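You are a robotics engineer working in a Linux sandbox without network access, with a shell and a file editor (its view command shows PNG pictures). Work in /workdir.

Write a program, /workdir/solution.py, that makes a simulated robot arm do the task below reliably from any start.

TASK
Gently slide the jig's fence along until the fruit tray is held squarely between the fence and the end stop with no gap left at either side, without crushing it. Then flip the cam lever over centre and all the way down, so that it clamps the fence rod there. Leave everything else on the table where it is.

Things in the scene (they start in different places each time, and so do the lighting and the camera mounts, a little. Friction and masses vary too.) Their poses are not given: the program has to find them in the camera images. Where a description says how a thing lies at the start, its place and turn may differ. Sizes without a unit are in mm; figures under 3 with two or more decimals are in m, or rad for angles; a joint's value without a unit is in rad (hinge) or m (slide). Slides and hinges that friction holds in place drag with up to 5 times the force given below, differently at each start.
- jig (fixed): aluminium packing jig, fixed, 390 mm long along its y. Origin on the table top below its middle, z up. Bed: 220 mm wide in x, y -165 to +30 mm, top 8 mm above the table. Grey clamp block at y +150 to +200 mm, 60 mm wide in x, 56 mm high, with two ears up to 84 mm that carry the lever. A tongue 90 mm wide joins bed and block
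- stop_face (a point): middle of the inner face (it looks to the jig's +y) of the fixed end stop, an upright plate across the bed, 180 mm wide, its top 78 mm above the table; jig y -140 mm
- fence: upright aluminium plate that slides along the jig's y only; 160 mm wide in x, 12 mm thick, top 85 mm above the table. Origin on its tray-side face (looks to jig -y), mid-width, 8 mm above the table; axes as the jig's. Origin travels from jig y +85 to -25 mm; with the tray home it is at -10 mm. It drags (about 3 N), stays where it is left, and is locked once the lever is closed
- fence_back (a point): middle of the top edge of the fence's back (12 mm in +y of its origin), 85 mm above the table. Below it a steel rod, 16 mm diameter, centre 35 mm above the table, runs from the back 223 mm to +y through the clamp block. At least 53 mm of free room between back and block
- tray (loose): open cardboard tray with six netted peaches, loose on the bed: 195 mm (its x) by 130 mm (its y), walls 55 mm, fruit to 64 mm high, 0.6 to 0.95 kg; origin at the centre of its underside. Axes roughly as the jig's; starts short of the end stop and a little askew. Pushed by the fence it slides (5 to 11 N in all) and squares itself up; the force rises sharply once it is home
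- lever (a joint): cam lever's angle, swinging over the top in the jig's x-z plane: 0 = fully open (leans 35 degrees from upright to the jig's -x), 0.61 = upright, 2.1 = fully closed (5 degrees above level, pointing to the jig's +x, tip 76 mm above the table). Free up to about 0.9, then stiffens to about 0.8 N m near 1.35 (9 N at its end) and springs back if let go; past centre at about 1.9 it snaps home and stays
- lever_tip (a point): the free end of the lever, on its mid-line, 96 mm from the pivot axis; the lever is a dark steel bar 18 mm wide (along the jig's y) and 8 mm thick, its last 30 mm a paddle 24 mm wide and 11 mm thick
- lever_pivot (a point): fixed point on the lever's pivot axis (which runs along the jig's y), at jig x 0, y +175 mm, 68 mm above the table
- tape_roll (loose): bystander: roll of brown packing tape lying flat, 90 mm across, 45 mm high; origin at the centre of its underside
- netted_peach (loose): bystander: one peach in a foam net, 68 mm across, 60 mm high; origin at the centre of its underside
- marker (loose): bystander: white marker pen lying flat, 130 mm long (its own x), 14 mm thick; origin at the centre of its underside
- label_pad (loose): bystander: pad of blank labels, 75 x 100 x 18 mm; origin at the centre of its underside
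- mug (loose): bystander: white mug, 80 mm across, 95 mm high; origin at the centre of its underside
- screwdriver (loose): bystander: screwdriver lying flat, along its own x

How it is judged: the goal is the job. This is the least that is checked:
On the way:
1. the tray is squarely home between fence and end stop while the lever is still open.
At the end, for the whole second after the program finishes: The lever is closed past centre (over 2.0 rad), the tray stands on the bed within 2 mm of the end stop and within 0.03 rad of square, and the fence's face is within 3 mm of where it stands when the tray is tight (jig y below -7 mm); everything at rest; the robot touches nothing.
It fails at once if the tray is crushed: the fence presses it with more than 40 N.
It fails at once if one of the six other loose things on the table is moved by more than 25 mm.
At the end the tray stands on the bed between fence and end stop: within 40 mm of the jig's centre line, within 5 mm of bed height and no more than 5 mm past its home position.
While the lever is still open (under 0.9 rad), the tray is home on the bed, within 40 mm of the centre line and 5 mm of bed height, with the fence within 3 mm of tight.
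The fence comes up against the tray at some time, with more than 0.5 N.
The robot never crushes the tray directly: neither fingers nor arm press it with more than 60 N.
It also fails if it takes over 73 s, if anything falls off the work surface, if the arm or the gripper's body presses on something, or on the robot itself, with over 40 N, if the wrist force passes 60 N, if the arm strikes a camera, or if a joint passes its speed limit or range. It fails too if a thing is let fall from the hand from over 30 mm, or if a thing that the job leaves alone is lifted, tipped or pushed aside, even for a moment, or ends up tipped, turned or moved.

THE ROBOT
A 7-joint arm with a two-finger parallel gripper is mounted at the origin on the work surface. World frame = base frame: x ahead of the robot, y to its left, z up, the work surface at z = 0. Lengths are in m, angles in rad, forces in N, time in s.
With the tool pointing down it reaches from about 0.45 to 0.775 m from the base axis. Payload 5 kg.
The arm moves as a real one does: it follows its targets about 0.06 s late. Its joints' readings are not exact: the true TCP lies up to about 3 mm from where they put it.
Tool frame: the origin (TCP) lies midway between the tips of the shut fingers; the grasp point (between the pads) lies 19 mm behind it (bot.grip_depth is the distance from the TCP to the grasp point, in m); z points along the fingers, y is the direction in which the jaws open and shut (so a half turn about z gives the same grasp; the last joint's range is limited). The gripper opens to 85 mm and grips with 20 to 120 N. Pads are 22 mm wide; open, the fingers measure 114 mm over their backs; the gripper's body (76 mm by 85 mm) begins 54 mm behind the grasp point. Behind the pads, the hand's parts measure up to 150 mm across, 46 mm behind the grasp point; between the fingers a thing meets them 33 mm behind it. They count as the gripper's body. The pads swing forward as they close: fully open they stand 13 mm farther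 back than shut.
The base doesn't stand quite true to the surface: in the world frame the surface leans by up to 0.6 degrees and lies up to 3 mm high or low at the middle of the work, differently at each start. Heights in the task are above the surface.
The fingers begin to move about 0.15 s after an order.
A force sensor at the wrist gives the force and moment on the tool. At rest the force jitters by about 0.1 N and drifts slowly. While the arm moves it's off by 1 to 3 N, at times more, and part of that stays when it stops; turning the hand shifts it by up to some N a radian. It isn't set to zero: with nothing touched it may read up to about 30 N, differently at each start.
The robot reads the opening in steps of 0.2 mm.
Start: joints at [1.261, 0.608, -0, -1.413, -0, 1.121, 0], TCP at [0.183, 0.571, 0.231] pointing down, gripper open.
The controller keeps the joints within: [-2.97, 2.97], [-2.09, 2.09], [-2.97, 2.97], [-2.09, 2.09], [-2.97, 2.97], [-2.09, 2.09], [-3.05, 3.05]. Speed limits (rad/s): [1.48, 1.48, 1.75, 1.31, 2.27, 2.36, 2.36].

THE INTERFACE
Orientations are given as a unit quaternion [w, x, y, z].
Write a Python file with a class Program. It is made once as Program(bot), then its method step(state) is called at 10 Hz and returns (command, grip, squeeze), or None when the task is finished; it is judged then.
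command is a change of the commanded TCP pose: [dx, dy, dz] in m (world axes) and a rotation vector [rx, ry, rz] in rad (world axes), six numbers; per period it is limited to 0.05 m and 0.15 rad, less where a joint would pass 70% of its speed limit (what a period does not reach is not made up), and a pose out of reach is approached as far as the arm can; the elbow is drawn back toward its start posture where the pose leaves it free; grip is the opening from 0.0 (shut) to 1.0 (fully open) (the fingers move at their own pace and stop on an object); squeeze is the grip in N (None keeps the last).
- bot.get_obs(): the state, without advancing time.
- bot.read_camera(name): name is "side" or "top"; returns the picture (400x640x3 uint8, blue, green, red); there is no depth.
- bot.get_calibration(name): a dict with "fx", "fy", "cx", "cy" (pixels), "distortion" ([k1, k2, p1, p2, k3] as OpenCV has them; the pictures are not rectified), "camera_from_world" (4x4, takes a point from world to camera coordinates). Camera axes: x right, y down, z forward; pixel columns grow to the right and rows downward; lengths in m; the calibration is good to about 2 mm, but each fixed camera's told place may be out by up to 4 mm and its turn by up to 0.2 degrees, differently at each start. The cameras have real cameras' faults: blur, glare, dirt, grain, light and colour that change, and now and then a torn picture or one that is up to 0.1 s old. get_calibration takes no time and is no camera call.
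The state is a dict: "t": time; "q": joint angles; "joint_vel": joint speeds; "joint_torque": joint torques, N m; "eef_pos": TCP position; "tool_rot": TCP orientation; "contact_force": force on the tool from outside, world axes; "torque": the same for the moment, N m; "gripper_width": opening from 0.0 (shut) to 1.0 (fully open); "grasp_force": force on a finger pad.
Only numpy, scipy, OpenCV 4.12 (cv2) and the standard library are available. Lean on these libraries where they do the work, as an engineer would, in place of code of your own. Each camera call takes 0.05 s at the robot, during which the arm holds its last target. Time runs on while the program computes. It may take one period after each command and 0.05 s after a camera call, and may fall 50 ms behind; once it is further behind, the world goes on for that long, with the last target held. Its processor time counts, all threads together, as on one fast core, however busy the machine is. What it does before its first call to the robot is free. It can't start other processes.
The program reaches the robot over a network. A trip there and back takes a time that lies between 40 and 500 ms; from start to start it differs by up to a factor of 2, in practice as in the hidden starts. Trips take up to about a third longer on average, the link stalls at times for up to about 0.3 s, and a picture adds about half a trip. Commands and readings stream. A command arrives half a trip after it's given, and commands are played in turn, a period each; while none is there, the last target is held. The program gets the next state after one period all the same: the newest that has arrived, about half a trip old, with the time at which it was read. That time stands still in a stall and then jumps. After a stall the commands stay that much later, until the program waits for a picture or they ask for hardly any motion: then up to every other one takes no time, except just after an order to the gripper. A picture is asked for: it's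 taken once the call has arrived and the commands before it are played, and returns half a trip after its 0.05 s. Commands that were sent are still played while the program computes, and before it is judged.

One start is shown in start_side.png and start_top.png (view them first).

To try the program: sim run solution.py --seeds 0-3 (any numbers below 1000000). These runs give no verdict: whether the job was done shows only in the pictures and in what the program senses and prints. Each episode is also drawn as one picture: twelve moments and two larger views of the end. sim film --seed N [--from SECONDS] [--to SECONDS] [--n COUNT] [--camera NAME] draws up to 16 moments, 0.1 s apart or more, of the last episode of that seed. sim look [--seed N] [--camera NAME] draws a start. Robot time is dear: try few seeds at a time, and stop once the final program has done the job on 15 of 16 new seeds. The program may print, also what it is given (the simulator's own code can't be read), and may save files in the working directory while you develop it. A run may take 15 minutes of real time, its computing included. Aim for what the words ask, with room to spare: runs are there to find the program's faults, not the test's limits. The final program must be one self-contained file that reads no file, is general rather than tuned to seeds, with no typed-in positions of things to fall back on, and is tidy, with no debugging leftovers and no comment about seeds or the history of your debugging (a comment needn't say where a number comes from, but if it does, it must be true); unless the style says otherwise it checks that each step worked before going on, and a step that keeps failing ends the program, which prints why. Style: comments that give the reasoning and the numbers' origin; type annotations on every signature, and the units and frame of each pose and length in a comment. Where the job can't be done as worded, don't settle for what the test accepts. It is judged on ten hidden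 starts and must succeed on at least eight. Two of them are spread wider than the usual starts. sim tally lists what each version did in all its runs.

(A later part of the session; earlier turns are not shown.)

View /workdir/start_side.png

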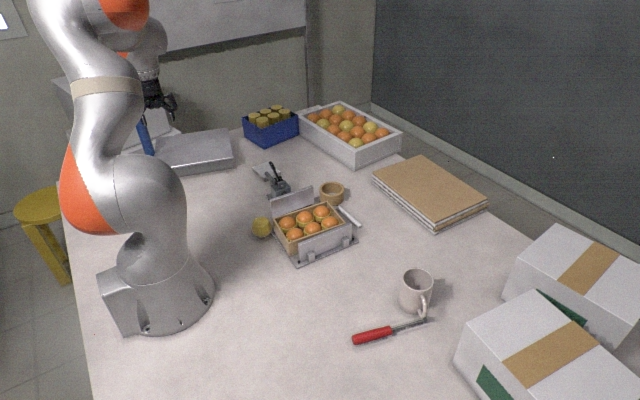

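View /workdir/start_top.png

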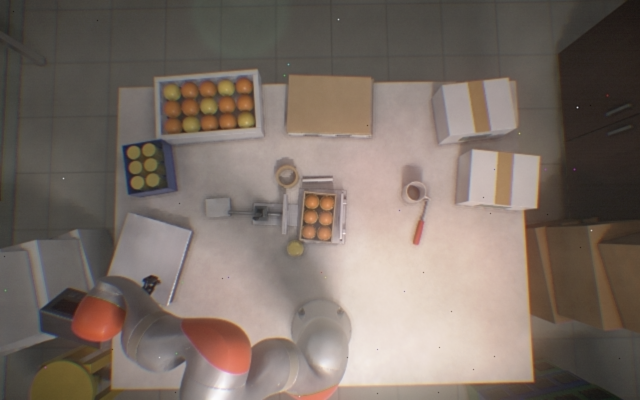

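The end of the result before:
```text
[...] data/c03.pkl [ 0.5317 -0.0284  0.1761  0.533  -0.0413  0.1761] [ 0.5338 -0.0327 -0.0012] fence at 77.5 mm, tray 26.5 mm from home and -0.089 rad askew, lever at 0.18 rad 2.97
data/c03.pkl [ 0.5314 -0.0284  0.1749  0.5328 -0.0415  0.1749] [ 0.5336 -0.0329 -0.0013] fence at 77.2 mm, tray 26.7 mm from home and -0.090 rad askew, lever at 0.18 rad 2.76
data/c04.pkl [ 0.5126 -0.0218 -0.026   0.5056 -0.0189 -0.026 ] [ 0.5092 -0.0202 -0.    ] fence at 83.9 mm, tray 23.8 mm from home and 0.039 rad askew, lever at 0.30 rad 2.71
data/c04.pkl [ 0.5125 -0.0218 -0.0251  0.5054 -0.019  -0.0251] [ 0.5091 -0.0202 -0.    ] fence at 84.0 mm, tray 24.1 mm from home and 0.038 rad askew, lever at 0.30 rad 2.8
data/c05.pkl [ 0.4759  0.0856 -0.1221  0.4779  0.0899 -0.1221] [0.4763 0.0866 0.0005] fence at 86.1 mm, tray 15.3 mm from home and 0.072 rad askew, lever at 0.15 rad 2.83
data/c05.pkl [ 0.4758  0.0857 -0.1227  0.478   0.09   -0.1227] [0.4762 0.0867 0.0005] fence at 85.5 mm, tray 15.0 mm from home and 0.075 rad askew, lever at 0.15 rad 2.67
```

```bash
cd /workdir; cat solution.py tail.py > dev.py; time sim run dev.py --seeds 3; cat > pl.py <<'E'
import pickle,sys,numpy as np
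np.set_printoptions(precision=1,suppress=True,linewidth=200)
d=pickle.load(open(sys.argv[1],'rb'))
for l in d['log']:
    if len(sys.argv)<3 or sys.argv[2] in l[5]:
        p=l[1]*1000;print('%.2f'%l[0],p,(l[2]-l[1])*1000,l[3],l[5],'%.2f'%(np.arctan2(p[0]+8,p[2]-68)+.61+.07) if 'lever' in l[5] else '')
E
```

```text
seed 3: ran (37.43 s, 1.12 s of it while the program computed)
  peaks (forces smoothed over 0.04 s; joint_speed as a share of its limit): {'wrist_N': 25.03, 'joint_speed': 0.46}
  printed:
    Seen: fence at 84.0 mm, tray 15.1 mm from home and -0.055 rad askew, lever at 0.18 rad
    Pushed to -4.1 mm with 24.6 N, 3.5 N of it drag
    Seen: fence at -9.6 mm, tray 3.1 mm from home and 0.014 rad askew, lever at 0.18 rad
    Seen: fence at -9.8 mm, tray 2.9 mm from home and 0.025 rad askew, lever at 1.83 rad
    logs/557_-42.pkl [ 5.569e-01 -4.200e-02 -3.000e-04] -0.006 qmax [1.26 0.86 0.1  1.84 0.05 1.14 1.61]
seed 3 drawn, picture: /workdir/pics/film_7_3.png
1 run

real	2m41.999s
user	0m0.104s
sys	0m0.033s
```

View /workdir/pics/film_7_3.png

```bash
cd /workdir; python3 pl.py logs/557_-42.pkl | cut -c1-130
```

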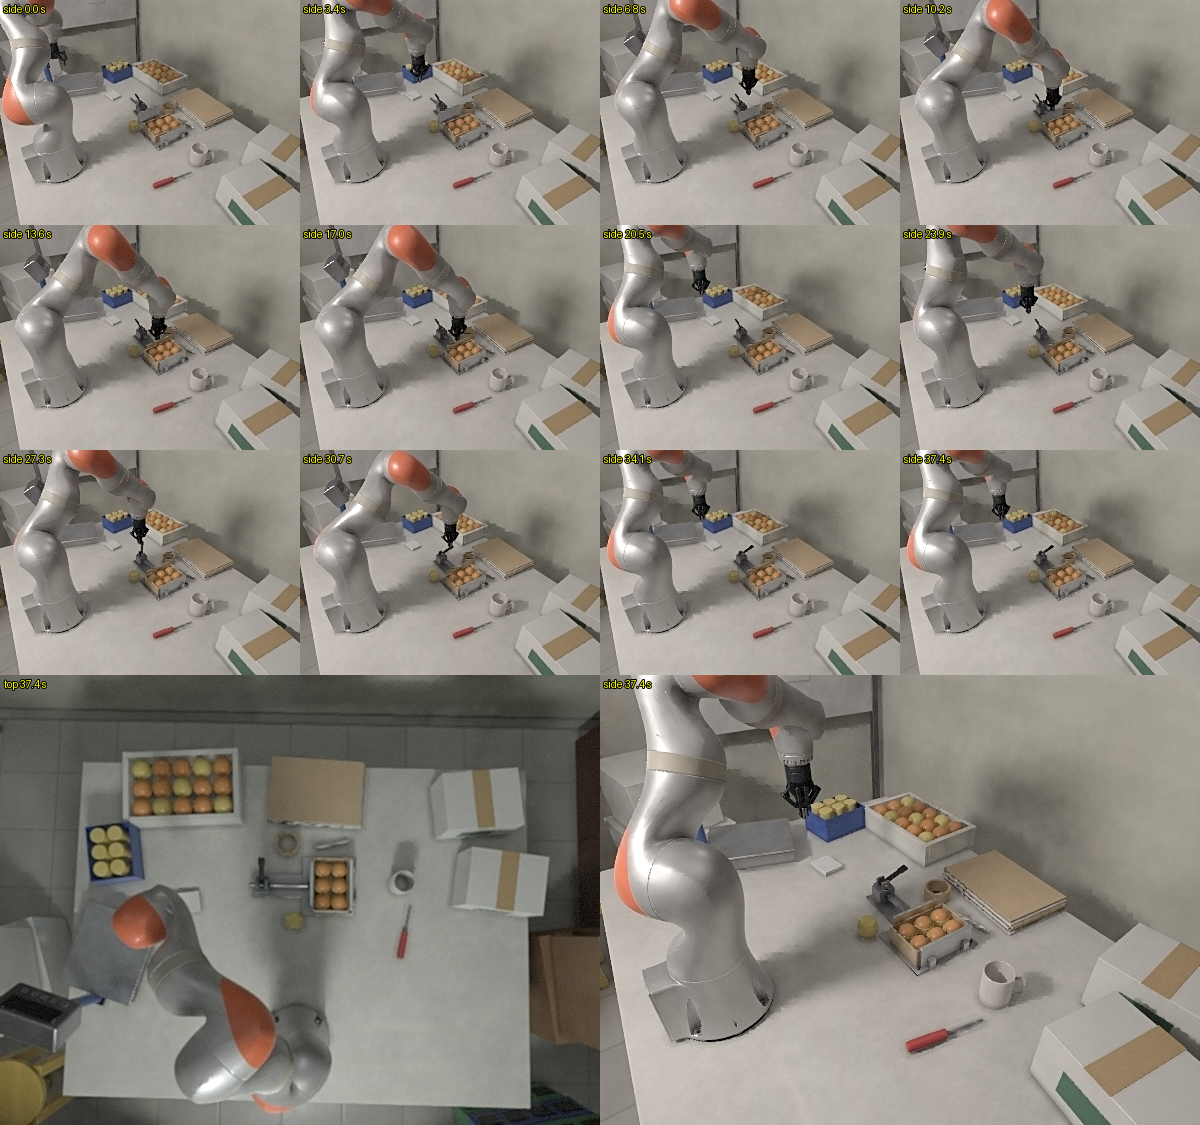

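```text
0.00 [-377.8  611.1  231.6] [ 1.4 -1.8 -0.1] [0. 0. 0.] push_fence/lower_to/move 
1.73 [-377.8  611.1  231.6] [ 5.7 -7.1 -0.3] [-0.1  0.2 -0.1] push_fence/lower_to/move 
1.82 [-376.9  609.8  231.5] [ 11.8 -14.6  -0.6] [-0.1  0.2 -0.1] push_fence/lower_to/move 
1.93 [-373.5  605.6  231.3] [ 18.1 -22.5  -1. ] [-0.1  0.  -0.7] push_fence/lower_to/move 
2.02 [-367.2  597.8  231. ] [ 24.2 -30.1  -1.3] [-0.9  0.7 -0.1] push_fence/lower_to/move 
2.12 [-358.2  586.7  230.5] [ 29.8 -37.1  -1.6] [-0.5  0.1  0.1] push_fence/lower_to/move 
2.23 [-346.7  572.4  229.9] [ 35.  -43.7  -1.9] [ 0.1  0.4 -0. ] push_fence/lower_to/move 
2.33 [-332.7  555.   229.1] [ 39.7 -49.6  -2.2] [ 0.8  0.5 -0.3] push_fence/lower_to/move 
2.42 [-316.5  534.9  228.2] [ 43.8 -54.7  -2.4] [-0.1 -0.8  0.6] push_fence/lower_to/move 
2.52 [-298.3  512.4  227.2] [ 47.2 -59.1  -2.6] [-1.2 -0.2  0. ] push_fence/lower_to/move 
2.62 [-278.5  487.7  226.2] [ 50.  -62.7  -2.8] [ 1.2 -0.  -2.1] push_fence/lower_to/move 
2.73 [-257.2  461.2  225. ] [ 52.1 -65.2  -2.9] [ 0.9  0.1 -0.5] push_fence/lower_to/move 
2.83 [-234.8  433.4  223.8] [ 53.4 -66.9  -3. ] [-0.2  0.9  0.1] push_fence/lower_to/move 
2.92 [-211.6  404.6  222.5] [ 53.9 -67.6  -3. ] [-0.4 -0.2 -1.4] push_fence/lower_to/move 
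3.02 [-188.1  375.3  221.2] [ 53.7 -67.3  -3. ] [-0.4 -0.7 -0.3] push_fence/lower_to/move 
3.12 [-164.4  345.8  219.9] [ 52.6 -66.   -2.9] [-2.1  0.9 -1.4] push_fence/lower_to/move 
3.23 [-141.   316.6  218.6] [ 50.8 -63.8  -2.8] [-0.3 -1.1 -0.6] push_fence/lower_to/move 
3.33 [-118.2  288.2  217.4] [ 48.3 -60.6  -2.7] [ 0.3 -0.8  0.2] push_fence/lower_to/move 
3.42 [-96.3 260.8 216.1] [ 45.1 -56.5  -2.5] [-1.3  0.6  0.1] push_fence/lower_to/move 
3.52 [-75.6 235.1 215. ] [ 41.2 -51.6  -2.3] [-0.4  0.5 -0.6] push_fence/lower_to/move 
3.62 [-56.4 211.2 214. ] [ 36.7 -45.9  -2.1] [ 0.2 -0.9 -0.6] push_fence/lower_to/move 
3.73 [-39.1 189.6 213. ] [ 31.6 -39.6  -1.8] [0.7 0.6 0.2] push_fence/lower_to/move 
3.83 [-23.9 170.6 212.2] [ 26.1 -32.7  -1.5] [ 0.9  0.1 -0.7] push_fence/lower_to/move 
3.92 [-11.  154.4 211.4] [ 20.3 -25.3  -1.1] [1.  0.4 0.5] push_fence/lower_to/move 
4.03 [ -0.5 141.3 210.9] [ 14.1 -17.5  -0.8] [ 0.7 -0.7 -0.3] push_fence/lower_to/move 
4.12 [  7.3 131.5 210.4] [ 7.7 -9.5 -0.4] [ 0.6 -0.4 -0.5] push_fence/lower_to/move 
4.22 [ 12.4 125.1 210.1] [ 2.6 -3.2 -0.1] [ 0.8 -0.2 -0.3] push_fence/lower_to/settle/hold 
4.33 [ 14.6 122.3 210. ] [ 0.4 -0.4  0. ] [-0.1 -0.4 -0.8] push_fence/lower_to/settle/hold 
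4.42 [ 15.  121.9 210. ] [-0.   0.1  0. ] [-0.7 -0.2 -0.3] push_fence/lower_to/settle/hold 
4.53 [ 15.  121.9 210. ] [-0.  0.  0.] [-0.7 -0.5  0. ] push_fence/lower_to/settle/hold 
4.62 [ 15.  121.9 210. ] [-0.  0.  0.] [-0.8 -0.3 -0.2] push_fence/lower_to/settle/hold 
4.72 [ 15.  121.9 210. ] [-0.  0. -0.] [-0.7 -0.2 -0.4] push_fence/lower_to/settle/hold 
4.83 [ 15. 122. 210.] [-0. -0. -0.] [-0.8 -0.2 -0.1] push_fence/lower_to/settle/hold 
4.92 [ 15. 122. 210.] [-0.  0. -0.] [-0.7 -0.1 -0.4] push_fence/lower_to/settle/hold 
5.03 [ 15. 122. 210.] [-0. -0.  0.] [-0.7 -0.3 -0.3] push_fence/lower_to/settle/hold 
5.12 [ 15.  121.9 210. ] [-0.  0. -0.] [-0.6 -0.1 -0.3] push_fence/lower_to/settle/hold 
5.22 [ 15.  121.9 210. ] [-0.  0.  0.] [-0.8 -0.2 -0.3] push_fence/lower_to/settle/hold 
5.33 [ 15. 122. 210.] [-0. -0.  0.] [-0.6 -0.2 -0.3] push_fence/lower_to/settle/hold 
5.42 [ 15. 122. 210.] [-0. -0. -0.] [-0.9 -0.1 -0.3] push_fence/lower_to/settle/hold 
5.53 [ 15.  121.9 210. ] [-0.  0. -0.] [-0.5 -0.3 -0.3] push_fence/lower_to/settle/hold 
5.62 [ 15.  121.9 210. ] [-0.  0.  0.] [-0.7 -0.3 -0.4] push_fence/lower_to/settle/hold 
5.72 [ 15.  121.9 210. ] [ 0.   0.  -0.6] [0. 0. 0.] push_fence/lower_to/move 
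5.83 [ 15. 122. 210.] [ 0.  -0.  -2.3] [-0.2  0.6 -0.1] push_fence/lower_to/move 
5.92 [ 15.  122.  209.6] [-0.  -0.  -4.7] [-0.5  0.6 -0.3] push_fence/lower_to/move 
6.03 [ 15.  122.  208.3] [-0.  -0.  -7.2] [-0.2  0.6 -0.1] push_fence/lower_to/move 
6.12 [ 15.  121.9 205.8] [-0.   0.  -9.5] [ 0.2  0.4 -0.2] push_fence/lower_to/move 
6.22 [ 15.  122.  202.3] [ -0.   -0.  -11.8] [-0.3  0.4 -0.1] push_fence/lower_to/move 
6.33 [ 15.  121.9 197.7] [ -0.    0.  -13.8] [ 0.   0.6 -0. ] push_fence/lower_to/move 
6.42 [ 15.  122.  192.2] [ -0.   -0.  -15.6] [ 0.5  0.2 -0.3] push_fence/lower_to/move 
6.53 [ 15.  121.9 185.8] [ -0.    0.  -17.2] [-0.4  0.5 -0.3] push_fence/lower_to/move 
6.62 [ 15.  122.  178.7] [ -0.   -0.  -18.5] [0.5 1.3 0.4] push_fence/lower_to/move 
6.72 [ 15. 122. 171.] [ -0.   -0.  -19.5] [ 0.7  0.9 -0.4] push_fence/lower_to/move 
6.83 [ 15.  122.  162.7] [ -0.   -0.  -20.2] [-0.   0.3 -0.7] push_fence/lower_to/move 
6.92 [ 15.  122.  154.1] [ -0.   -0.  -20.6] [ 0.4  0.5 -0.2] push_fence/lower_to/move 
7.03 [ 15.  122.  145.1] [ -0.   -0.  -20.6] [ 0.9 -0.3 -0.4] push_fence/lower_to/move 
7.12 [ 15.  122.  136.1] [ -0.    0.  -20.4] [ 0.9  0.4 -1.3] push_fence/lower_to/move 
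7.22 [ 15.  121.9 127.1] [ -0.    0.  -19.8] [ 1.2  0.7 -0.6] push_fence/lower_to/move 
7.33 [ 15.  122.  118.3] [ -0.   -0.  -18.9] [ 0.2 -0.1 -0.1] push_fence/lower_to/move 
7.42 [ 15.  121.9 109.8] [ -0.    0.  -17.7] [ 0.4  0.9 -0.6] push_fence/lower_to/move 
7.53 [ 15.  121.9 101.7] [ -0.    0.  -16.2] [ 1.1  0.3 -0.7] push_fence/lower_to/move 
7.62 [ 15.  122.   94.2] [  0.   -0.  -14.5] [ 0.7  0.7 -0.5] push_fence/lower_to/move 
7.72 [ 15.  121.9  87.4] [  0.    0.  -12.5] [ 0.4 -0.3 -0.3] push_fence/lower_to/move 
7.83 [ 15.  121.9  81.4] [ -0.    0.  -10.4] [ 0.2 -0.2 -0. ] push_fence/lower_to/move 
7.92 [ 15.  121.9  76.3] [ 0.  0. -8.] [0.2 0.2 0.2] push_fence/lower_to/move 
8.03 [ 15.  121.9  72.1] [ 0.   0.  -5.6] [0.1 0.5 0.4] push_fence/lower_to/move 
8.12 [ 15.  121.9  69. ] [ 0.  0. -3.] [ 0.4  0.  -0.1] push_fence/lower_to/move 
8.22 [ 15.  121.9  67. ] [ 0.  0. -1.] [ 0.3  0.3 -0.6] push_fence/lower_to/settle/hold 
8.32 [ 15.  121.9  66.1] [ 0.  -2.4 -0.1] [0. 0. 0.] push_fence/feel 
8.43 [ 15.  121.9  66. ] [ 0.  -4.9  0. ] [ 0.2 -0.   0.3] push_fence/feel 
8.53 [ 15.  120.3  66. ] [ 0.  -5.7  0. ] [ 0.2  0.3 -0.1] push_fence/feel 
8.62 [ 15.  117.8  66. ] [-0.  -5.6  0. ] [0.1 0.5 0.1] push_fence/feel 
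8.72 [ 15.  115.3  66. ] [-0.  -5.6 -0. ] [0.2 0.5 0.1] push_fence/feel 
8.82 [ 15.  112.8  66. ] [-0.  -5.6 -0. ] [-0.5  0.5 -0. ] push_fence/feel 
8.93 [ 15.  110.6  66. ] [-0.  -5.8 -0. ] [ 0.3  3.7 -0.2] push_fence/feel 
9.03 [ 15.  108.2  66. ] [-0.  -5.9 -0. ] [ 1.   3.8 -0.5] push_fence/feel 
9.12 [ 15.1 105.7  66. ] [-0.1 -5.9 -0. ] [ 1.1  3.3 -0.8] push_fence/feel 
9.22 [ 15.1 103.3  66. ] [-0.1 -5.9 -0. ] [ 1.2  3.7 -1. ] push_fence/feel 
9.32 [ 15.1 100.8  66. ] [-0.1 -5.9 -0. ] [ 1.2  3.3 -1.4] push_fence/feel 
9.43 [15.2 98.4 66. ] [-0.2 -5.9 -0. ] [ 1.7  3.5 -1.5] push_fence/feel 
9.53 [15.2 95.9 66. ] [-0.2 -5.9 -0. ] [ 2.5  3.3 -1.6] push_fence/feel 
9.62 [15.2 93.5 66. ] [-0.2 -5.9 -0. ] [ 2.8  3.6 -1.8] push_fence/feel 
9.72 [15.2 91.  66. ] [-0.2 -5.9 -0. ] [ 3.   3.4 -1.7] push_fence/feel 
9.82 [15.3 88.5 66. ] [-0.3 -5.9 -0. ] [ 3.1  3.5 -1.8] push_fence/feel 
9.93 [15.3 86.1 66.1] [-0.3 -5.9 -0.1] [ 3.1  3.4 -0.8] push_fence/feel 
10.03 [15.3 83.6 66.1] [-0.3 -5.9 -0.1] [ 2.8  4.  -1. ] push_fence/feel 
10.12 [15.3 81.2 66.1] [-0.3 -5.9 -0.1] [ 2.8  3.9 -1. ] push_fence/feel 
10.22 [15.3 78.7 66.1] [-0.3 -5.9 -0.1] [ 3.2  3.3 -0.7] push_fence/feel 
10.32 [15.3 76.3 66.1] [-0.3 -5.9 -0.1] [ 2.5  3.2 -0.9] push_fence/feel 
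10.43 [15.3 73.8 66.1] [-0.3 -5.9 -0.1] [ 2.2  3.4 -1. ] push_fence/feel 
10.53 [15.3 71.4 66.1] [-0.3 -5.9 -0.1] [ 2.6  3.7 -0.5] push_fence/feel 
10.62 [15.3 68.9 66.1] [-0.3 -5.9 -0.1] [ 3.   3.3 -1.2] push_fence/feel 
10.72 [15.3 66.4 66.1] [-0.3 -5.9 -0.1] [ 3.6  3.5 -1.1] push_fence/feel 
10.82 [15.3 64.  66.1] [-0.3 -5.9 -0.1] [ 2.7  3.9 -0.2] push_fence/feel 
10.93 [15.3 61.5 66.1] [-0.3 -5.9 -0.1] [2.8 3.7 0.1] push_fence/feel 
11.03 [15.3 59.1 66.1] [-0.3 -5.9 -0.1] [ 3.1  3.5 -0.2] push_fence/feel 
11.12 [15.3 56.6 66.1] [-0.3 -5.9 -0.1] [ 3.3  4.  -0.6] push_fence/feel 
11.22 [15.3 54.2 66.1] [-0.3 -5.9 -0.1] [2.9 3.6 0.1] push_fence/feel 
11.32 [15.3 51.7 66.1] [-0.3 -5.9 -0.1] [ 2.9  3.5 -0.8] push_fence/feel 
11.43 [15.3 49.2 66.1] [-0.3 -5.9 -0.1] [ 3.   3.6 -0.4] push_fence/feel 
11.53 [15.3 46.8 66.1] [-0.3 -5.9 -0.1] [ 2.9  3.7 -0.3] push_fence/feel 
11.62 [15.3 44.3 66.1] [-0.3 -5.9 -0.1] [ 3.   3.9 -0.3] push_fence/feel 
11.72 [15.3 41.9 66.1] [-0.3 -4.6 -0.1] [ 2.9  4.3 -0.4] push_fence/feel 
11.82 [15.3 39.5 66.1] [-0.3 -3.3 -0.1] [ 3.6  4.4 -1. ] push_fence/feel 
11.93 [15.4 37.9 66.1] [-0.4 -2.9 -0.1] [ 4.2  4.7 -0.9] push_fence/feel 
12.03 [15.4 36.8 66.1] [-0.4 -2.9 -0.1] [ 4.   4.4 -1.1] push_fence/feel 
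12.12 [15.4 35.7 66.1] [-0.4 -3.  -0.1] [ 4.3  4.6 -1.2] push_fence/feel 
12.22 [15.4 34.5 66.1] [-0.4 -3.  -0.1] [ 4.   4.5 -0.8] push_fence/feel 
12.32 [15.4 33.4 66.1] [-0.4 -3.  -0.1] [ 4.2  4.4 -0.7] push_fence/feel 
12.43 [15.4 32.2 66.1] [-0.4 -3.  -0.1] [ 4.1  4.1 -0.7] push_fence/feel 
12.53 [15.4 31.1 66.1] [-0.4 -3.  -0.1] [ 4.1  5.4 -0.9] push_fence/feel 
12.62 [15.4 30.  66.1] [-0.4 -3.  -0.1] [ 4.3  4.7 -1.3] push_fence/feel 
12.72 [15.4 28.9 66.1] [-0.4 -2.2 -0.1] [ 4.5  5.  -1.3] push_fence/feel 
12.82 [15.4 27.7 66.1] [-0.4 -1.3 -0.1] [ 4.4  4.9 -1.2] push_fence/feel 
12.93 [15.4 27.1 66.1] [-0.4 -1.  -0.1] [ 4.4  4.9 -1.4] push_fence/feel 
13.03 [15.4 26.9 66.1] [-0.4 -1.1 -0.1] [ 4.6  5.1 -1.3] push_fence/feel 
13.12 [15.4 26.6 66.1] [-0.4 -1.1 -0.1] [ 4.2  4.8 -1.3] push_fence/feel 
13.22 [15.4 26.3 66.1] [-0.4 -1.1 -0.1] [ 4.4  5.  -1.3] push_fence/feel 
13.32 [15.4 26.  66.1] [-0.4 -1.  -0.1] [ 4.4  5.2 -1.3] push_fence/feel 
13.43 [15.4 25.7 66.1] [-0.4 -1.1 -0.1] [ 4.4  5.  -1.3] push_fence/feel 
13.53 [15.4 25.4 66.1] [-0.4 -1.1 -0.1] [ 4.7  5.  -1.4] push_fence/feel 
13.62 [15.4 25.1 66.1] [-0.4 -1.1 -0.1] [ 4.8  4.9 -1.5] push_fence/feel 
13.72 [15.4 24.8 66.1] [-0.4 -1.1 -0.1] [ 4.7  5.2 -1.4] push_fence/feel 
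13.82 [15.4 24.5 66.1] [-0.4 -1.1 -0.1] [ 4.8  4.8 -1.3] push_fence/feel 
13.93 [15.4 24.2 66.1] [-0.4 -1.1 -0.1] [ 4.7  5.3 -1.2] push_fence/feel 
14.03 [15.4 23.9 66.1] [-0.4 -1.1 -0.1] [ 4.5  5.1 -1.1] push_fence/feel 
14.12 [15.4 23.6 66.1] [-0.4 -1.1 -0.1] [ 4.6  5.4 -1.3] push_fence/feel 
14.22 [15.5 23.3 66.1] [-0.5 -1.1 -0.1] [ 4.9  5.1 -1.2] push_fence/feel 
14.32 [15.4 23.  66.1] [-0.4 -1.1 -0.1] [ 4.8  5.2 -1.5] push_fence/feel 
14.43 [15.4 22.7 66.1] [-0.4 -1.1 -0.1] [ 4.9  5.1 -1.2] push_fence/feel 
14.53 [15.5 22.4 66.1] [-0.5 -1.1 -0.1] [ 4.8  5.3 -1.5] push_fence/feel 
14.62 [15.4 22.1 66.1] [-0.4 -1.1 -0.1] [ 4.6  5.  -1.4] push_fence/feel 
14.72 [15.5 21.8 66.1] [-0.5 -1.1 -0.1] [ 4.3  5.2 -1.3] push_fence/feel 
14.82 [15.5 21.5 66.1] [-0.5 -1.1 -0.1] [ 4.4  5.2 -1.2] push_fence/feel 
14.93 [15.4 21.2 66.1] [-0.4 -1.1 -0.1] [ 4.3  4.9 -1.3] push_fence/feel 
15.03 [15.5 20.9 66.1] [-0.5 -1.1 -0.1] [ 4.2  4.9 -1.5] push_fence/feel 
15.12 [15.4 20.6 66.1] [-0.4 -1.1 -0.1] [ 4.6  4.6 -1.3] push_fence/feel 
15.22 [15.5 20.3 66.1] [-0.5 -1.1 -0.1] [ 4.3  4.9 -1. ] push_fence/feel 
15.32 [15.5 20.  66.1] [-0.5 -1.1 -0.1] [ 4.5  5.  -1. ] push_fence/feel 
15.43 [15.5 19.7 66.1] [-0.5 -1.1 -0.1] [ 4.8  5.  -1.2] push_fence/feel 
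15.53 [15.5 19.4 66.1] [-0.5 -1.1 -0.1] [ 5.   4.8 -1.3] push_fence/feel 
15.62 [15.5 19.2 66.1] [-0.5 -1.2 -0.1] [ 5.   7.3 -0.9] push_fence/feel 
15.72 [15.5 19.2 66.1] [-0.5 -1.4 -0.1] [ 4.9 10.1 -1. ] push_fence/feel 
15.82 [15.5 19.1 66.1] [-0.5 -1.6 -0.1] [ 5.1 12.9 -0.5] push_fence/feel 
15.93 [15.5 19.1 66.1] [-0.5 -1.9 -0.1] [ 4.9 16.  -0.4] push_fence/feel 
16.02 [15.5 19.  66.1] [-0.5 -2.1 -0.1] [ 4.6 18.8 -0.1] push_fence/feel 
16.12 [15.5 18.9 66.1] [-0.5 -2.1 -0.1] [ 4.8 21.8  0.1] push_fence/hold 
16.23 [15.5 18.9 66.1] [-0.5 -2.  -0.1] [ 4.5 24.8  0.5] push_fence/hold 
16.32 [15.5 18.9 66.1] [-0.5 -2.  -0.1] [ 4.3 24.8  0.5] push_fence/hold 
16.43 [15.5 18.9 66.1] [-0.5 -1.3 -0.1] [ 4.5 24.6  0.4] push_fence/move 
16.52 [15.5 18.9 66.1] [-0.5  0.5 -0.1] [ 4.6 24.7  0.5] push_fence/move 
16.62 [15.5 19.1 66.1] [-0.5  2.8 -0.1] [ 4.8 18.5 -0.1] push_fence/move 
16.73 [15.4 19.5 66.1] [-0.4  4.9 -0.1] [1.6 1.1 0.5] push_fence/move 
16.82 [15.  21.1 66. ] [-0.   5.1 -0. ] [ 0.  -0.  -0.5] push_fence/move 
16.93 [15.  23.6 66. ] [-0.   3.2 -0. ] [-0.3  1.   0.5] push_fence/move 
17.02 [15.  25.7 66. ] [-0.   1.2  2.5] [0.3 0.2 0.3] step_aside/move 
17.12 [15.  26.7 66. ] [-0.   0.2  9.6] [0.5 0.1 0.2] step_aside/move 
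17.23 [15.  26.9 67.7] [ 0.  -0.  19.4] [ 0.9  0.3 -0.3] step_aside/move 
17.32 [14.9 26.9 73.4] [ 0.1 -0.  28.6] [ 0.6 -0.3 -0.6] step_aside/move 
17.43 [14.9 26.9 83.6] [ 0.1  0.  35.7] [-0.3 -0.3 -0.6] step_aside/move 
17.52 [15.  26.9 97.5] [ 0.   0.  40.5] [-0.4  0.2 -0.9] step_aside/move 
17.62 [ 15.   26.9 114.2] [ 0.  -0.  42.4] [-0.6  0.1 -0.3] step_aside/move 
17.73 [ 15.   26.9 132.5] [-0.   0.  41.5] [1.5 0.2 1. ] step_aside/move 
17.82 [ 15.1  26.9 151.2] [-0.1  0.  37.7] [-0.8  1.8 -0.5] step_aside/move 
17.93 [ 15.1  26.9 169. ] [-0.1  0.  31.4] [0.3 0.7 0.2] step_aside/move 
18.02 [ 15.1  26.9 184.6] [-0.1  0.  22.9] [-0.3 -0.6  0.9] step_aside/move 
18.12 [ 15.1  26.9 197.1] [-0.1  0.  12.9] [-0.4 -0.5  0.7] step_aside/move 
18.23 [ 15.1  26.9 205.6] [-1.5  3.3  4.7] [0.5 0.1 1. ] step_aside/move 
18.32 [ 15.1  26.9 209.4] [-5.7 12.9  1.6] [0.8 0.2 1. ] step_aside/move 
18.43 [ 14.1  29.1 210.3] [-11.5  26.4   2. ] [ 0.4 -0.6  0.1] step_aside/move 
18.52 [ 10.7  36.8 210.8] [-17.3  40.    3.2] [ 1.8 -0.   0.7] step_aside/move 
18.62 [  4.6  50.8 211.9] [-22.6  52.1   4.1] [0.8 0.1 0.6] step_aside/move 
18.73 [ -3.9  70.5 213.4] [-27.2  62.4   5. ] [ 0.9  0.3 -0.9] step_aside/move 
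18.82 [-14.5  95.2 215.4] [-30.8  70.6   5.6] [-0.1 -0.7  0.5] step_aside/move 
18.93 [-27.  124.1 217.7] [-33.4  76.4   6. ] [ 0.9 -0.4  0.7] step_aside/move 
19.02 [-40.9 156.3 220.2] [-34.8  79.5   6.3] [ 0.5 -0.5  0.6] step_aside/move 
19.12 [-55.7 190.5 223. ] [-35.   80.    6.3] [ 0.4 -0.5 -0.6] step_aside/move 
19.23 [-70.9 225.6 225.8] [-34.1  77.8   6.1] [-0.8 -1.2 -0.3] step_aside/move 
19.32 [-86.1 260.5 228.5] [-32.   72.9   5.8] [ 0.4 -0.2  0.2] step_aside/move 
19.43 [-100.7  294.   231.1] [-28.7  65.6   5.2] [-0.9 -0.5  0.7] step_aside/move 
19.52 [-114.1  324.9  233.6] [-24.5  56.    4.4] [ 2.2 -0.4  0.1] step_aside/move 
19.62 [-126.   352.1  235.7] [-19.5  44.5   3.5] [0.1 0.8 0.6] step_aside/move 
19.73 [-136.   374.8  237.5] [-13.7  31.4   2.5] [0.4 0.6 1.1] step_aside/move 
19.82 [-143.6  392.1  238.9] [-7.6 17.3  1.4] [ 1.1 -0.5  0.3] step_aside/move 
19.93 [-148.5  403.6  239.8] [-2.6  5.9  0.5] [-0.7  0.5  0.9] step_aside/settle/hold 
20.02 [-150.8  408.7  240.2] [-0.3  0.7  0.1] [-0.5  0.8  0.8] step_aside/settle/hold 
20.12 [-151.2  409.6  240.3] [ 0.1 -0.1  0. ] [-0.2  0.2 -0.1] step_aside/settle/hold 
20.23 [-151.1  409.5  240.3] [ 0. -0.  0.] [-0.1  0.3  0.2] step_aside/settle/hold 
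20.32 [-151.1  409.5  240.3] [-0.  0. -0.] [-0.1  0.1  0.3] step_aside/settle/hold 
20.43 [-151.1  409.5  240.3] [-0. -0. -0.] [-0.4  0.2  0.1] step_aside/settle/hold 
20.52 [-151.1  409.5  240.3] [-0. -0. -0.] [-0.3  0.3  0.2] step_aside/settle/hold 
20.62 [-151.1  409.5  240.3] [-0.  0.  0.] [-0.3  0.1 -0.1] step_aside/settle/hold 
20.73 [-151.1  409.5  240.3] [-0.  0.  0.] [-0.3  0.1  0.3] step_aside/settle/hold 
20.82 [-151.1  409.5  240.3] [-0. -0. -0.] [-0.3  0.3  0. ] step_aside/settle/hold 
20.93 [-151.1  409.5  240.3] [-0. -0. -0.] [-0.   0.2  0.2] step_aside/settle/hold 
21.02 [-151.1  409.5  240.3] [-0.  0. -0.] [-0.3  0.3  0.1] step_aside/settle/hold 
21.12 [-151.1  409.5  240.3] [-0.  0.  0.] [-0.2  0.1  0.1] step_aside/settle/hold 
21.23 [-151.1  409.5  240.3] [0. 0. 0.] [-0.4  0.3  0.4] step_aside/settle/hold 
21.32 [-151.1  409.5  240.3] [-0. -0. -0.] [-0.1  0.1  0.3] step_aside/settle/hold 
21.43 [-151.1  409.5  240.3] [ 1.5 -5.6 -0.7] [0. 0. 0.] close_lever/lower_to/move -0.01
22.82 [-151.1  409.4  240.3] [  6.  -21.8  -2.9] [-0.   0.7  0.1] close_lever/lower_to/move -0.01
22.92 [-150.1  405.6  239.7] [ 12.1 -43.2  -5.7] [0.2 1.9 0.9] close_lever/lower_to/move -0.01
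23.02 [-146.4  392.7  238. ] [ 17.3 -62.2  -8.2] [ 1.1  1.5 -0.3] close_lever/lower_to/move -0.00
23.12 [-140.  370.  235.] [ 20.7 -74.8  -9.9] [ 0.3  1.5 -0.2] close_lever/lower_to/move 0.01
23.22 [-131.5  340.   231. ] [ 22.1 -80.2 -10.6] [0.9 0.4 0.8] close_lever/lower_to/move 0.03
23.32 [-121.9  305.6  226.5] [ 21.3 -77.6 -10.3] [ 1.9 -0.   0.6] close_lever/lower_to/move 0.06
23.42 [-112.1  270.2  221.8] [ 18.5 -67.5  -8.9] [ 1.5 -0.4 -0.3] close_lever/lower_to/move 0.09
23.52 [-102.9  237.2  217.5] [ 13.9 -50.8  -6.7] [ 0.5 -0.5 -0. ] close_lever/lower_to/move 0.11
23.62 [-95.4 209.9 213.9] [  7.9 -29.   -3.9] [1.2 0.1 0.3] close_lever/lower_to/move 0.14
23.72 [-90.2 191.  211.4] [  2.7 -10.1  -1.4] [ 0.5 -0.4 -0.5] close_lever/lower_to/settle/hold 0.16
23.82 [-87.9 182.2 210.2] [ 0.4 -1.3 -0.2] [0.4 0.3 0.1] close_lever/lower_to/settle/hold 0.17
23.92 [-87.5 180.7 210. ] [-0.   0.2  0. ] [0.  0.4 0.3] close_lever/lower_to/settle/hold 0.17
24.02 [-87.5 180.9 210. ] [-0.  0. -1.] [0. 0. 0.] close_lever/lower_to/move 0.17
24.12 [-87.5 180.9 210. ] [-0.   0.  -3.9] [-0.2 -0.1 -0.1] close_lever/lower_to/move 0.17
24.22 [-87.5 180.9 209.3] [-0. -0. -8.] [-0.4 -0.1  0.1] close_lever/lower_to/move 0.17
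24.32 [-87.5 180.9 207. ] [ -0.   -0.  -11.9] [ 0. -0.  0.] close_lever/lower_to/move 0.16
24.42 [-87.5 180.9 202.8] [ -0.1  -0.  -15.3] [-0.4 -0.1 -0.1] close_lever/lower_to/move 0.15
24.52 [-87.5 180.9 196.9] [ -0.   -0.  -17.8] [-0.  -0.4  0.4] close_lever/lower_to/move 0.13
24.62 [-87.5 180.9 189.7] [ -0.   -0.  -19.5] [ 0.2 -0.1  0.4] close_lever/lower_to/move 0.10
24.72 [-87.5 180.9 181.6] [ -0.    0.  -20.1] [ 0.4 -0.7 -0.1] close_lever/lower_to/move 0.07
24.82 [-87.5 180.9 172.8] [ -0.    0.  -19.8] [ 0.2  0.5 -0.3] close_lever/lower_to/move 0.03
24.92 [-87.4 180.9 164. ] [ -0.1  -0.  -18.5] [ 0.2 -0.2  0.1] close_lever/lower_to/move -0.01
25.02 [-87.5 180.9 155.5] [ -0.   -0.  -16.3] [0.1 0.6 0.3] close_lever/lower_to/move -0.06
25.12 [-87.5 180.9 147.7] [ -0.   -0.  -13.2] [ 0.3  0.5 -0.7] close_lever/lower_to/move -0.10
25.22 [-87.5 180.9 141. ] [ 0.   0.  -9.5] [ 0.8  0.4 -0.8] close_lever/lower_to/move -0.15
25.32 [-87.5 180.9 135.8] [ 0.   0.  -5.3] [ 0.  -0.6 -0. ] close_lever/lower_to/move -0.18
25.42 [-87.5 180.9 132.3] [ 0.   0.  -1.8] [ 0.   0.3 -0.4] close_lever/lower_to/settle/hold -0.21
25.52 [-87.6 180.9 130.8] [ 0.1  0.  -0.2] [ 0.1 -0.2 -0.5] close_lever/lower_to/settle/hold -0.22
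25.62 [-87.5 180.9 130.5] [4.8 0.  1.1] [0. 0. 0.] close_lever/feel -0.22
25.72 [-87.5 180.9 130.5] [9.6 0.  2.2] [-0.6 -0.3  0.1] close_lever/feel -0.22
25.82 [-84.2 180.9 131.3] [11.2 -0.   2.5] [0.5 0.1 0.1] close_lever/feel -0.20
25.92 [-79.3 180.9 132.4] [11.  -0.   2.4] [-0.2 -0.1  0.5] close_lever/feel -0.16
26.02 [-74.4 180.9 133.4] [11.  -0.   2.5] [-0.3  0.5 -0.3] close_lever/feel -0.11
26.12 [-69.6 180.9 134.5] [11.  -0.   2.5] [-0.3  0.7  0.1] close_lever/feel -0.07
26.22 [-64.8 180.9 135.6] [11.   0.   2.5] [ 0.   0.3 -0.3] close_lever/feel -0.02
26.32 [-60.  180.9 136.7] [11.  -0.   2.5] [ 0.6 -0.2  0. ] close_lever/feel 0.03
26.42 [-55.3 180.9 137.7] [11.2  0.   2.5] [-2.2  0.   2.3] close_lever/feel 0.08
26.52 [-50.5 180.9 138.8] [11.2 -0.   2.5] [-3.1 -0.   2.2] close_lever/feel 0.14
26.62 [-45.7 180.9 139.9] [11.2 -0.   2.5] [-1.7  0.1  2.4] close_lever/feel 0.20
26.72 [-40.8 180.9 141. ] [11.2 -0.   2.5] [-2.1 -0.1  1.9] close_lever/feel 0.26
26.82 [-36.  180.9 142. ] [11.1 -0.   2.5] [-1.5  0.1  1.8] close_lever/feel 0.32
26.92 [-31.1 181.  143.1] [11.1 -0.1  2.4] [-1.5  0.8  0.8] close_lever/feel 0.38
27.02 [-26.3 180.9 144.1] [11.2 -0.1  2.5] [-1.5  0.4 -0.7] close_lever/feel 0.44
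27.12 [-21.6 180.9 145.2] [11.3 -0.   2. ] [-1.2  0.1 -0.8] close_lever/feel 0.51
27.22 [-16.7 180.9 146.2] [11.4  0.   0.9] [-1.5  0.  -1.3] close_lever/feel 0.57
27.32 [-11.8 180.9 146.9] [11.4 -0.  -0.1] [-2.   0.2 -0.8] close_lever/feel 0.63
27.42 [ -6.9 180.9 147.1] [11.4 -0.  -0.9] [-1.4  0.4 -0.8] close_lever/feel 0.69
27.52 [ -2.  180.9 146.9] [11.3 -0.  -1.6] [-1.9  0.4 -1.5] close_lever/feel 0.76
27.62 [  2.9 180.9 146.3] [ 9.2 -0.  -1.8] [-0.5 -0.2 -0.8] close_lever/feel 0.82
27.72 [  7.8 180.9 145.5] [ 7.2 -0.  -1.7] [-0.9 -0.2  0.5] close_lever/feel 0.88
27.82 [ 11.2 180.9 144.7] [ 6.5 -0.  -1.9] [-1.6  0.2  0.4] close_lever/feel 0.93
27.92 [ 14.  180.9 144. ] [ 6.5 -0.1 -2.1] [-1.4  0.9 -0.1] close_lever/feel 0.96
28.02 [ 16.8 181.  143.1] [ 6.4 -0.1 -2.4] [-1.7  0.9  0.4] close_lever/feel 1.00
28.12 [ 19.6 181.  142.1] [ 6.3 -0.1 -2.6] [-2.4  0.9  1.7] close_lever/feel 1.04
28.22 [ 22.3 181.  141.1] [ 6.2 -0.1 -2.9] [-2.7  1.4  3.6] close_lever/feel 1.07
28.32 [ 25.  181.1 140. ] [ 6.1 -0.2 -3.2] [-2.9  1.7  5.1] close_lever/feel 1.11
28.42 [ 27.7 181.1 138.8] [ 5.9 -0.2 -3.5] [-2.9  2.2  7.6] close_lever/feel 1.15
28.52 [ 30.4 181.1 137.5] [ 5.7 -0.2 -3.7] [-3.2  2.7  9. ] close_lever/feel 1.18
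28.62 [ 33.  181.1 136.1] [ 5.5 -0.3 -4. ] [-3.1  2.4 10.4] close_lever/feel 1.22
28.72 [ 35.5 181.2 134.6] [ 5.3 -0.3 -4.3] [-3.2  2.7 12.1] close_lever/feel 1.26
28.82 [ 38.  181.2 133. ] [ 5.1 -0.3 -4.6] [-3.   3.  14.1] close_lever/feel 1.30
28.92 [ 40.4 181.2 131.3] [ 4.9 -0.3 -4.8] [-3.2  2.6 15.2] close_lever/feel 1.33
29.02 [ 42.8 181.2 129.6] [ 4.7 -0.4 -5.1] [-2.5  2.6 17.7] close_lever/feel 1.37
29.12 [ 45.1 181.3 127.8] [ 4.4 -0.4 -5.4] [-2.4  2.7 19.3] close_lever/feel 1.41
29.22 [ 47.4 181.3 125.9] [ 4.1 -0.4 -5.6] [-0.7  3.  18.6] close_lever/feel 1.44
29.32 [ 49.6 181.3 123.9] [ 3.8 -0.4 -5.9] [-0.1  3.4 20.8] close_lever/feel 1.48
29.42 [ 51.7 181.4 121.8] [ 3.5 -0.5 -6.1] [ 1.7  3.4 21. ] close_lever/feel 1.52
29.52 [ 53.7 181.4 119.6] [ 3.2 -0.5 -6.3] [ 2.3  3.2 21.8] close_lever/feel 1.55
29.62 [ 55.7 181.4 117.4] [ 2.9 -0.5 -6.5] [ 3.5  4.1 20.7] close_lever/feel 1.59
29.72 [ 57.5 181.4 115. ] [ 2.6 -0.5 -6.7] [ 3.9  3.6 21.8] close_lever/feel 1.63
29.82 [ 59.2 181.4 112.7] [ 2.3 -0.5 -6.8] [ 4.1  3.7 21. ] close_lever/feel 1.66
29.92 [ 60.8 181.4 110.2] [ 2.  -0.5 -6.9] [ 5.5  2.9 19.3] close_lever/feel 1.70
30.02 [ 62.3 181.4 107.6] [ 1.8 -0.5 -7. ] [ 5.8  3.5 20.5] close_lever/feel 1.74
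30.12 [ 63.7 181.4 105. ] [ 1.6 -0.5 -7.1] [ 6.3  3.3 18.5] close_lever/feel 1.77
30.22 [ 65.  181.3 102.4] [ 1.4 -0.5 -7.2] [ 6.7  3.4 17.6] close_lever/feel 1.81
30.32 [ 66.1 181.3  99.6] [ 0.3 -0.4 -4.4] [ 6.3  2.4 14.8] close_lever/hold 1.85
30.42 [ 67.2 181.3  96.9] [-0.8 -0.4 -1.7] [ 5.8  2.3 13.9] close_lever/hold 1.88
30.52 [ 67.3 181.2  95.8] [-0.9 -0.3 -0.7] [ 4.6  2.4 10.7] close_lever/hold 1.90
30.62 [ 67.2 181.2  95.8] [-0.8 -0.3 -0.6] [ 4.3  2.2 10.4] close_lever/hold 1.90
30.72 [ 67.2 181.2  95.8] [-0.8 -0.3 -0.6] [ 4.2  2.4 10.5] close_lever/hold 1.90
30.82 [ 67.2 181.2  95.8] [-0.8 -0.3 -0.6] [ 4.6  2.3 10.3] close_lever/hold 1.90
30.92 [ 67.2 181.2  95.8] [-0.8 -0.3  2.2] [ 4.5  2.4 10.4] step_aside/move 
31.02 [ 67.2 181.2  95.8] [-0.8 -0.3 10.3] [ 4.5  2.4 10.1] step_aside/move 
31.12 [ 66.5 181.   97.3] [-0.1 -0.1 21.5] [-0.  -0.4 -0.5] step_aside/move 
31.22 [ 66.3 180.9 103.6] [ 0.1  0.  31.3] [-0.2  0.5 -0.2] step_aside/move 
31.32 [ 66.3 180.9 115. ] [ 0.1  0.  37.6] [ 0.3 -0.5 -0.5] step_aside/move 
31.42 [ 66.4 180.9 130.1] [ 0.  -0.  40.3] [ 0.1 -0.   0. ] step_aside/move 
31.52 [ 66.4 180.9 147.3] [-0.  0. 39.] [ 0.4  1.1 -0.4] step_aside/move 
31.62 [ 66.4 180.9 165.2] [-0.1  0.  33.9] [-0.1  0.2  0.4] step_aside/move 
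31.72 [ 66.5 180.9 181.7] [-0.1 -0.  25.5] [ 0.5 -0.9  1.1] step_aside/move 
31.82 [ 66.5 180.9 195.4] [-0.1 -0.  14.6] [-0.3  0.3  0.4] step_aside/move 
31.92 [ 66.5 180.9 205. ] [-3.3  3.3  5.5] [ 0.3  0.3 -0.6] step_aside/move 
32.02 [ 66.5 180.9 209.4] [-12.6  13.    2.4] [0.5 0.3 0.5] step_aside/move 
32.12 [ 64.2 183.2 210.3] [-25.2  26.5   3.5] [ 0.9 -0.5  0.7] step_aside/move 
32.22 [ 56.8 190.9 211.3] [-37.4  39.4   5.3] [ 0.4 -0.7  0.7] step_aside/move 
32.32 [ 43.5 204.9 213.1] [-47.3  49.7   6.6] [ 1.7 -0.5  0.1] step_aside/move 
32.42 [ 25.3 224.2 215.7] [-54.6  57.2   7.6] [ 0.2 -0.6  1.6] step_aside/move 
32.52 [  3.2 247.6 218.8] [-58.7  61.4   8.1] [ 0.4 -0.9 -0.7] step_aside/move 
32.62 [-21.6 273.7 222.3] [-59.3  62.    8.2] [ 0.6 -1.3 -0.1] step_aside/move 
32.72 [-47.6 301.1 225.9] [-56.5  59.    7.8] [0.6 0.4 0.8] step_aside/move 
32.82 [-73.4 328.2 229.5] [-50.4  52.6   6.9] [-0.4  0.5  1.5] step_aside/move 
32.92 [-97.3 353.2 232.8] [-41.4  43.1   5.7] [-0.9 -0.8  0.7] step_aside/move 
33.02 [-118.   375.   235.7] [-29.9  31.2   4.1] [-1.5  0.2  0.5] step_aside/move 
33.12 [-134.4  392.1  238. ] [-16.7  17.4   2.3] [-1.2  0.4  0.9] step_aside/move 
33.22 [-145.4  403.5  239.5] [-5.7  5.9  0.8] [-1.3  0.6 -0.2] step_aside/settle/hold 
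33.32 [-150.4  408.7  240.2] [-0.7  0.7  0.1] [-0.3 -0.7  1.1] step_aside/settle/hold 
33.42 [-151.2  409.6  240.3] [ 0.1 -0.2 -0. ] [-0.1 -0.6  0.5] step_aside/settle/hold 
33.52 [-151.1  409.5  240.3] [ 0. -0.  0.] [-0.1 -0.5  0.2] step_aside/settle/hold 
33.62 [-151.1  409.5  240.3] [-0.  0.  0.] [-0.3 -0.4  0.1] step_aside/settle/hold 
33.72 [-151.1  409.5  240.3] [0. 0. 0.] [-0.2 -0.5  0.3] step_aside/settle/hold 
33.82 [-151.1  409.5  240.3] [-0. -0.  0.] [-0.2 -0.4 -0.1] step_aside/settle/hold 
33.92 [-151.1  409.5  240.3] [ 0. -0. -0.] [-0.1 -0.4 -0. ] step_aside/settle/hold 
34.02 [-151.1  409.5  240.3] [-0.  0. -0.] [-0.2 -0.5  0.1] step_aside/settle/hold 
34.12 [-151.1  409.5  240.3] [-0.  0.  0.] [-0.2 -0.5  0.2] step_aside/settle/hold 
34.22 [-151.1  409.5  240.3] [-0.  0. -0.] [-0.2 -0.4  0.1] step_aside/settle/hold 
34.32 [-151.1  409.5  240.3] [-0. -0. -0.] [-0.1 -0.3  0.1] step_aside/settle/hold 
34.42 [-151.1  409.5  240.3] [-0.  0. -0.] [ 0.  -0.2 -0. ] step_aside/settle/hold 
34.52 [-151.1  409.5  240.3] [-0.  0. -0.] [-0.2 -0.4  0.1] step_aside/settle/hold 
34.62 [-151.1  409.5  240.3] [-0.  0.  0.] [-0.  -0.4 -0.1] step_aside/settle/hold 
34.72 [-151.1  409.5  240.3] [-0. -0.  0.] [0. 0. 0.]
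```

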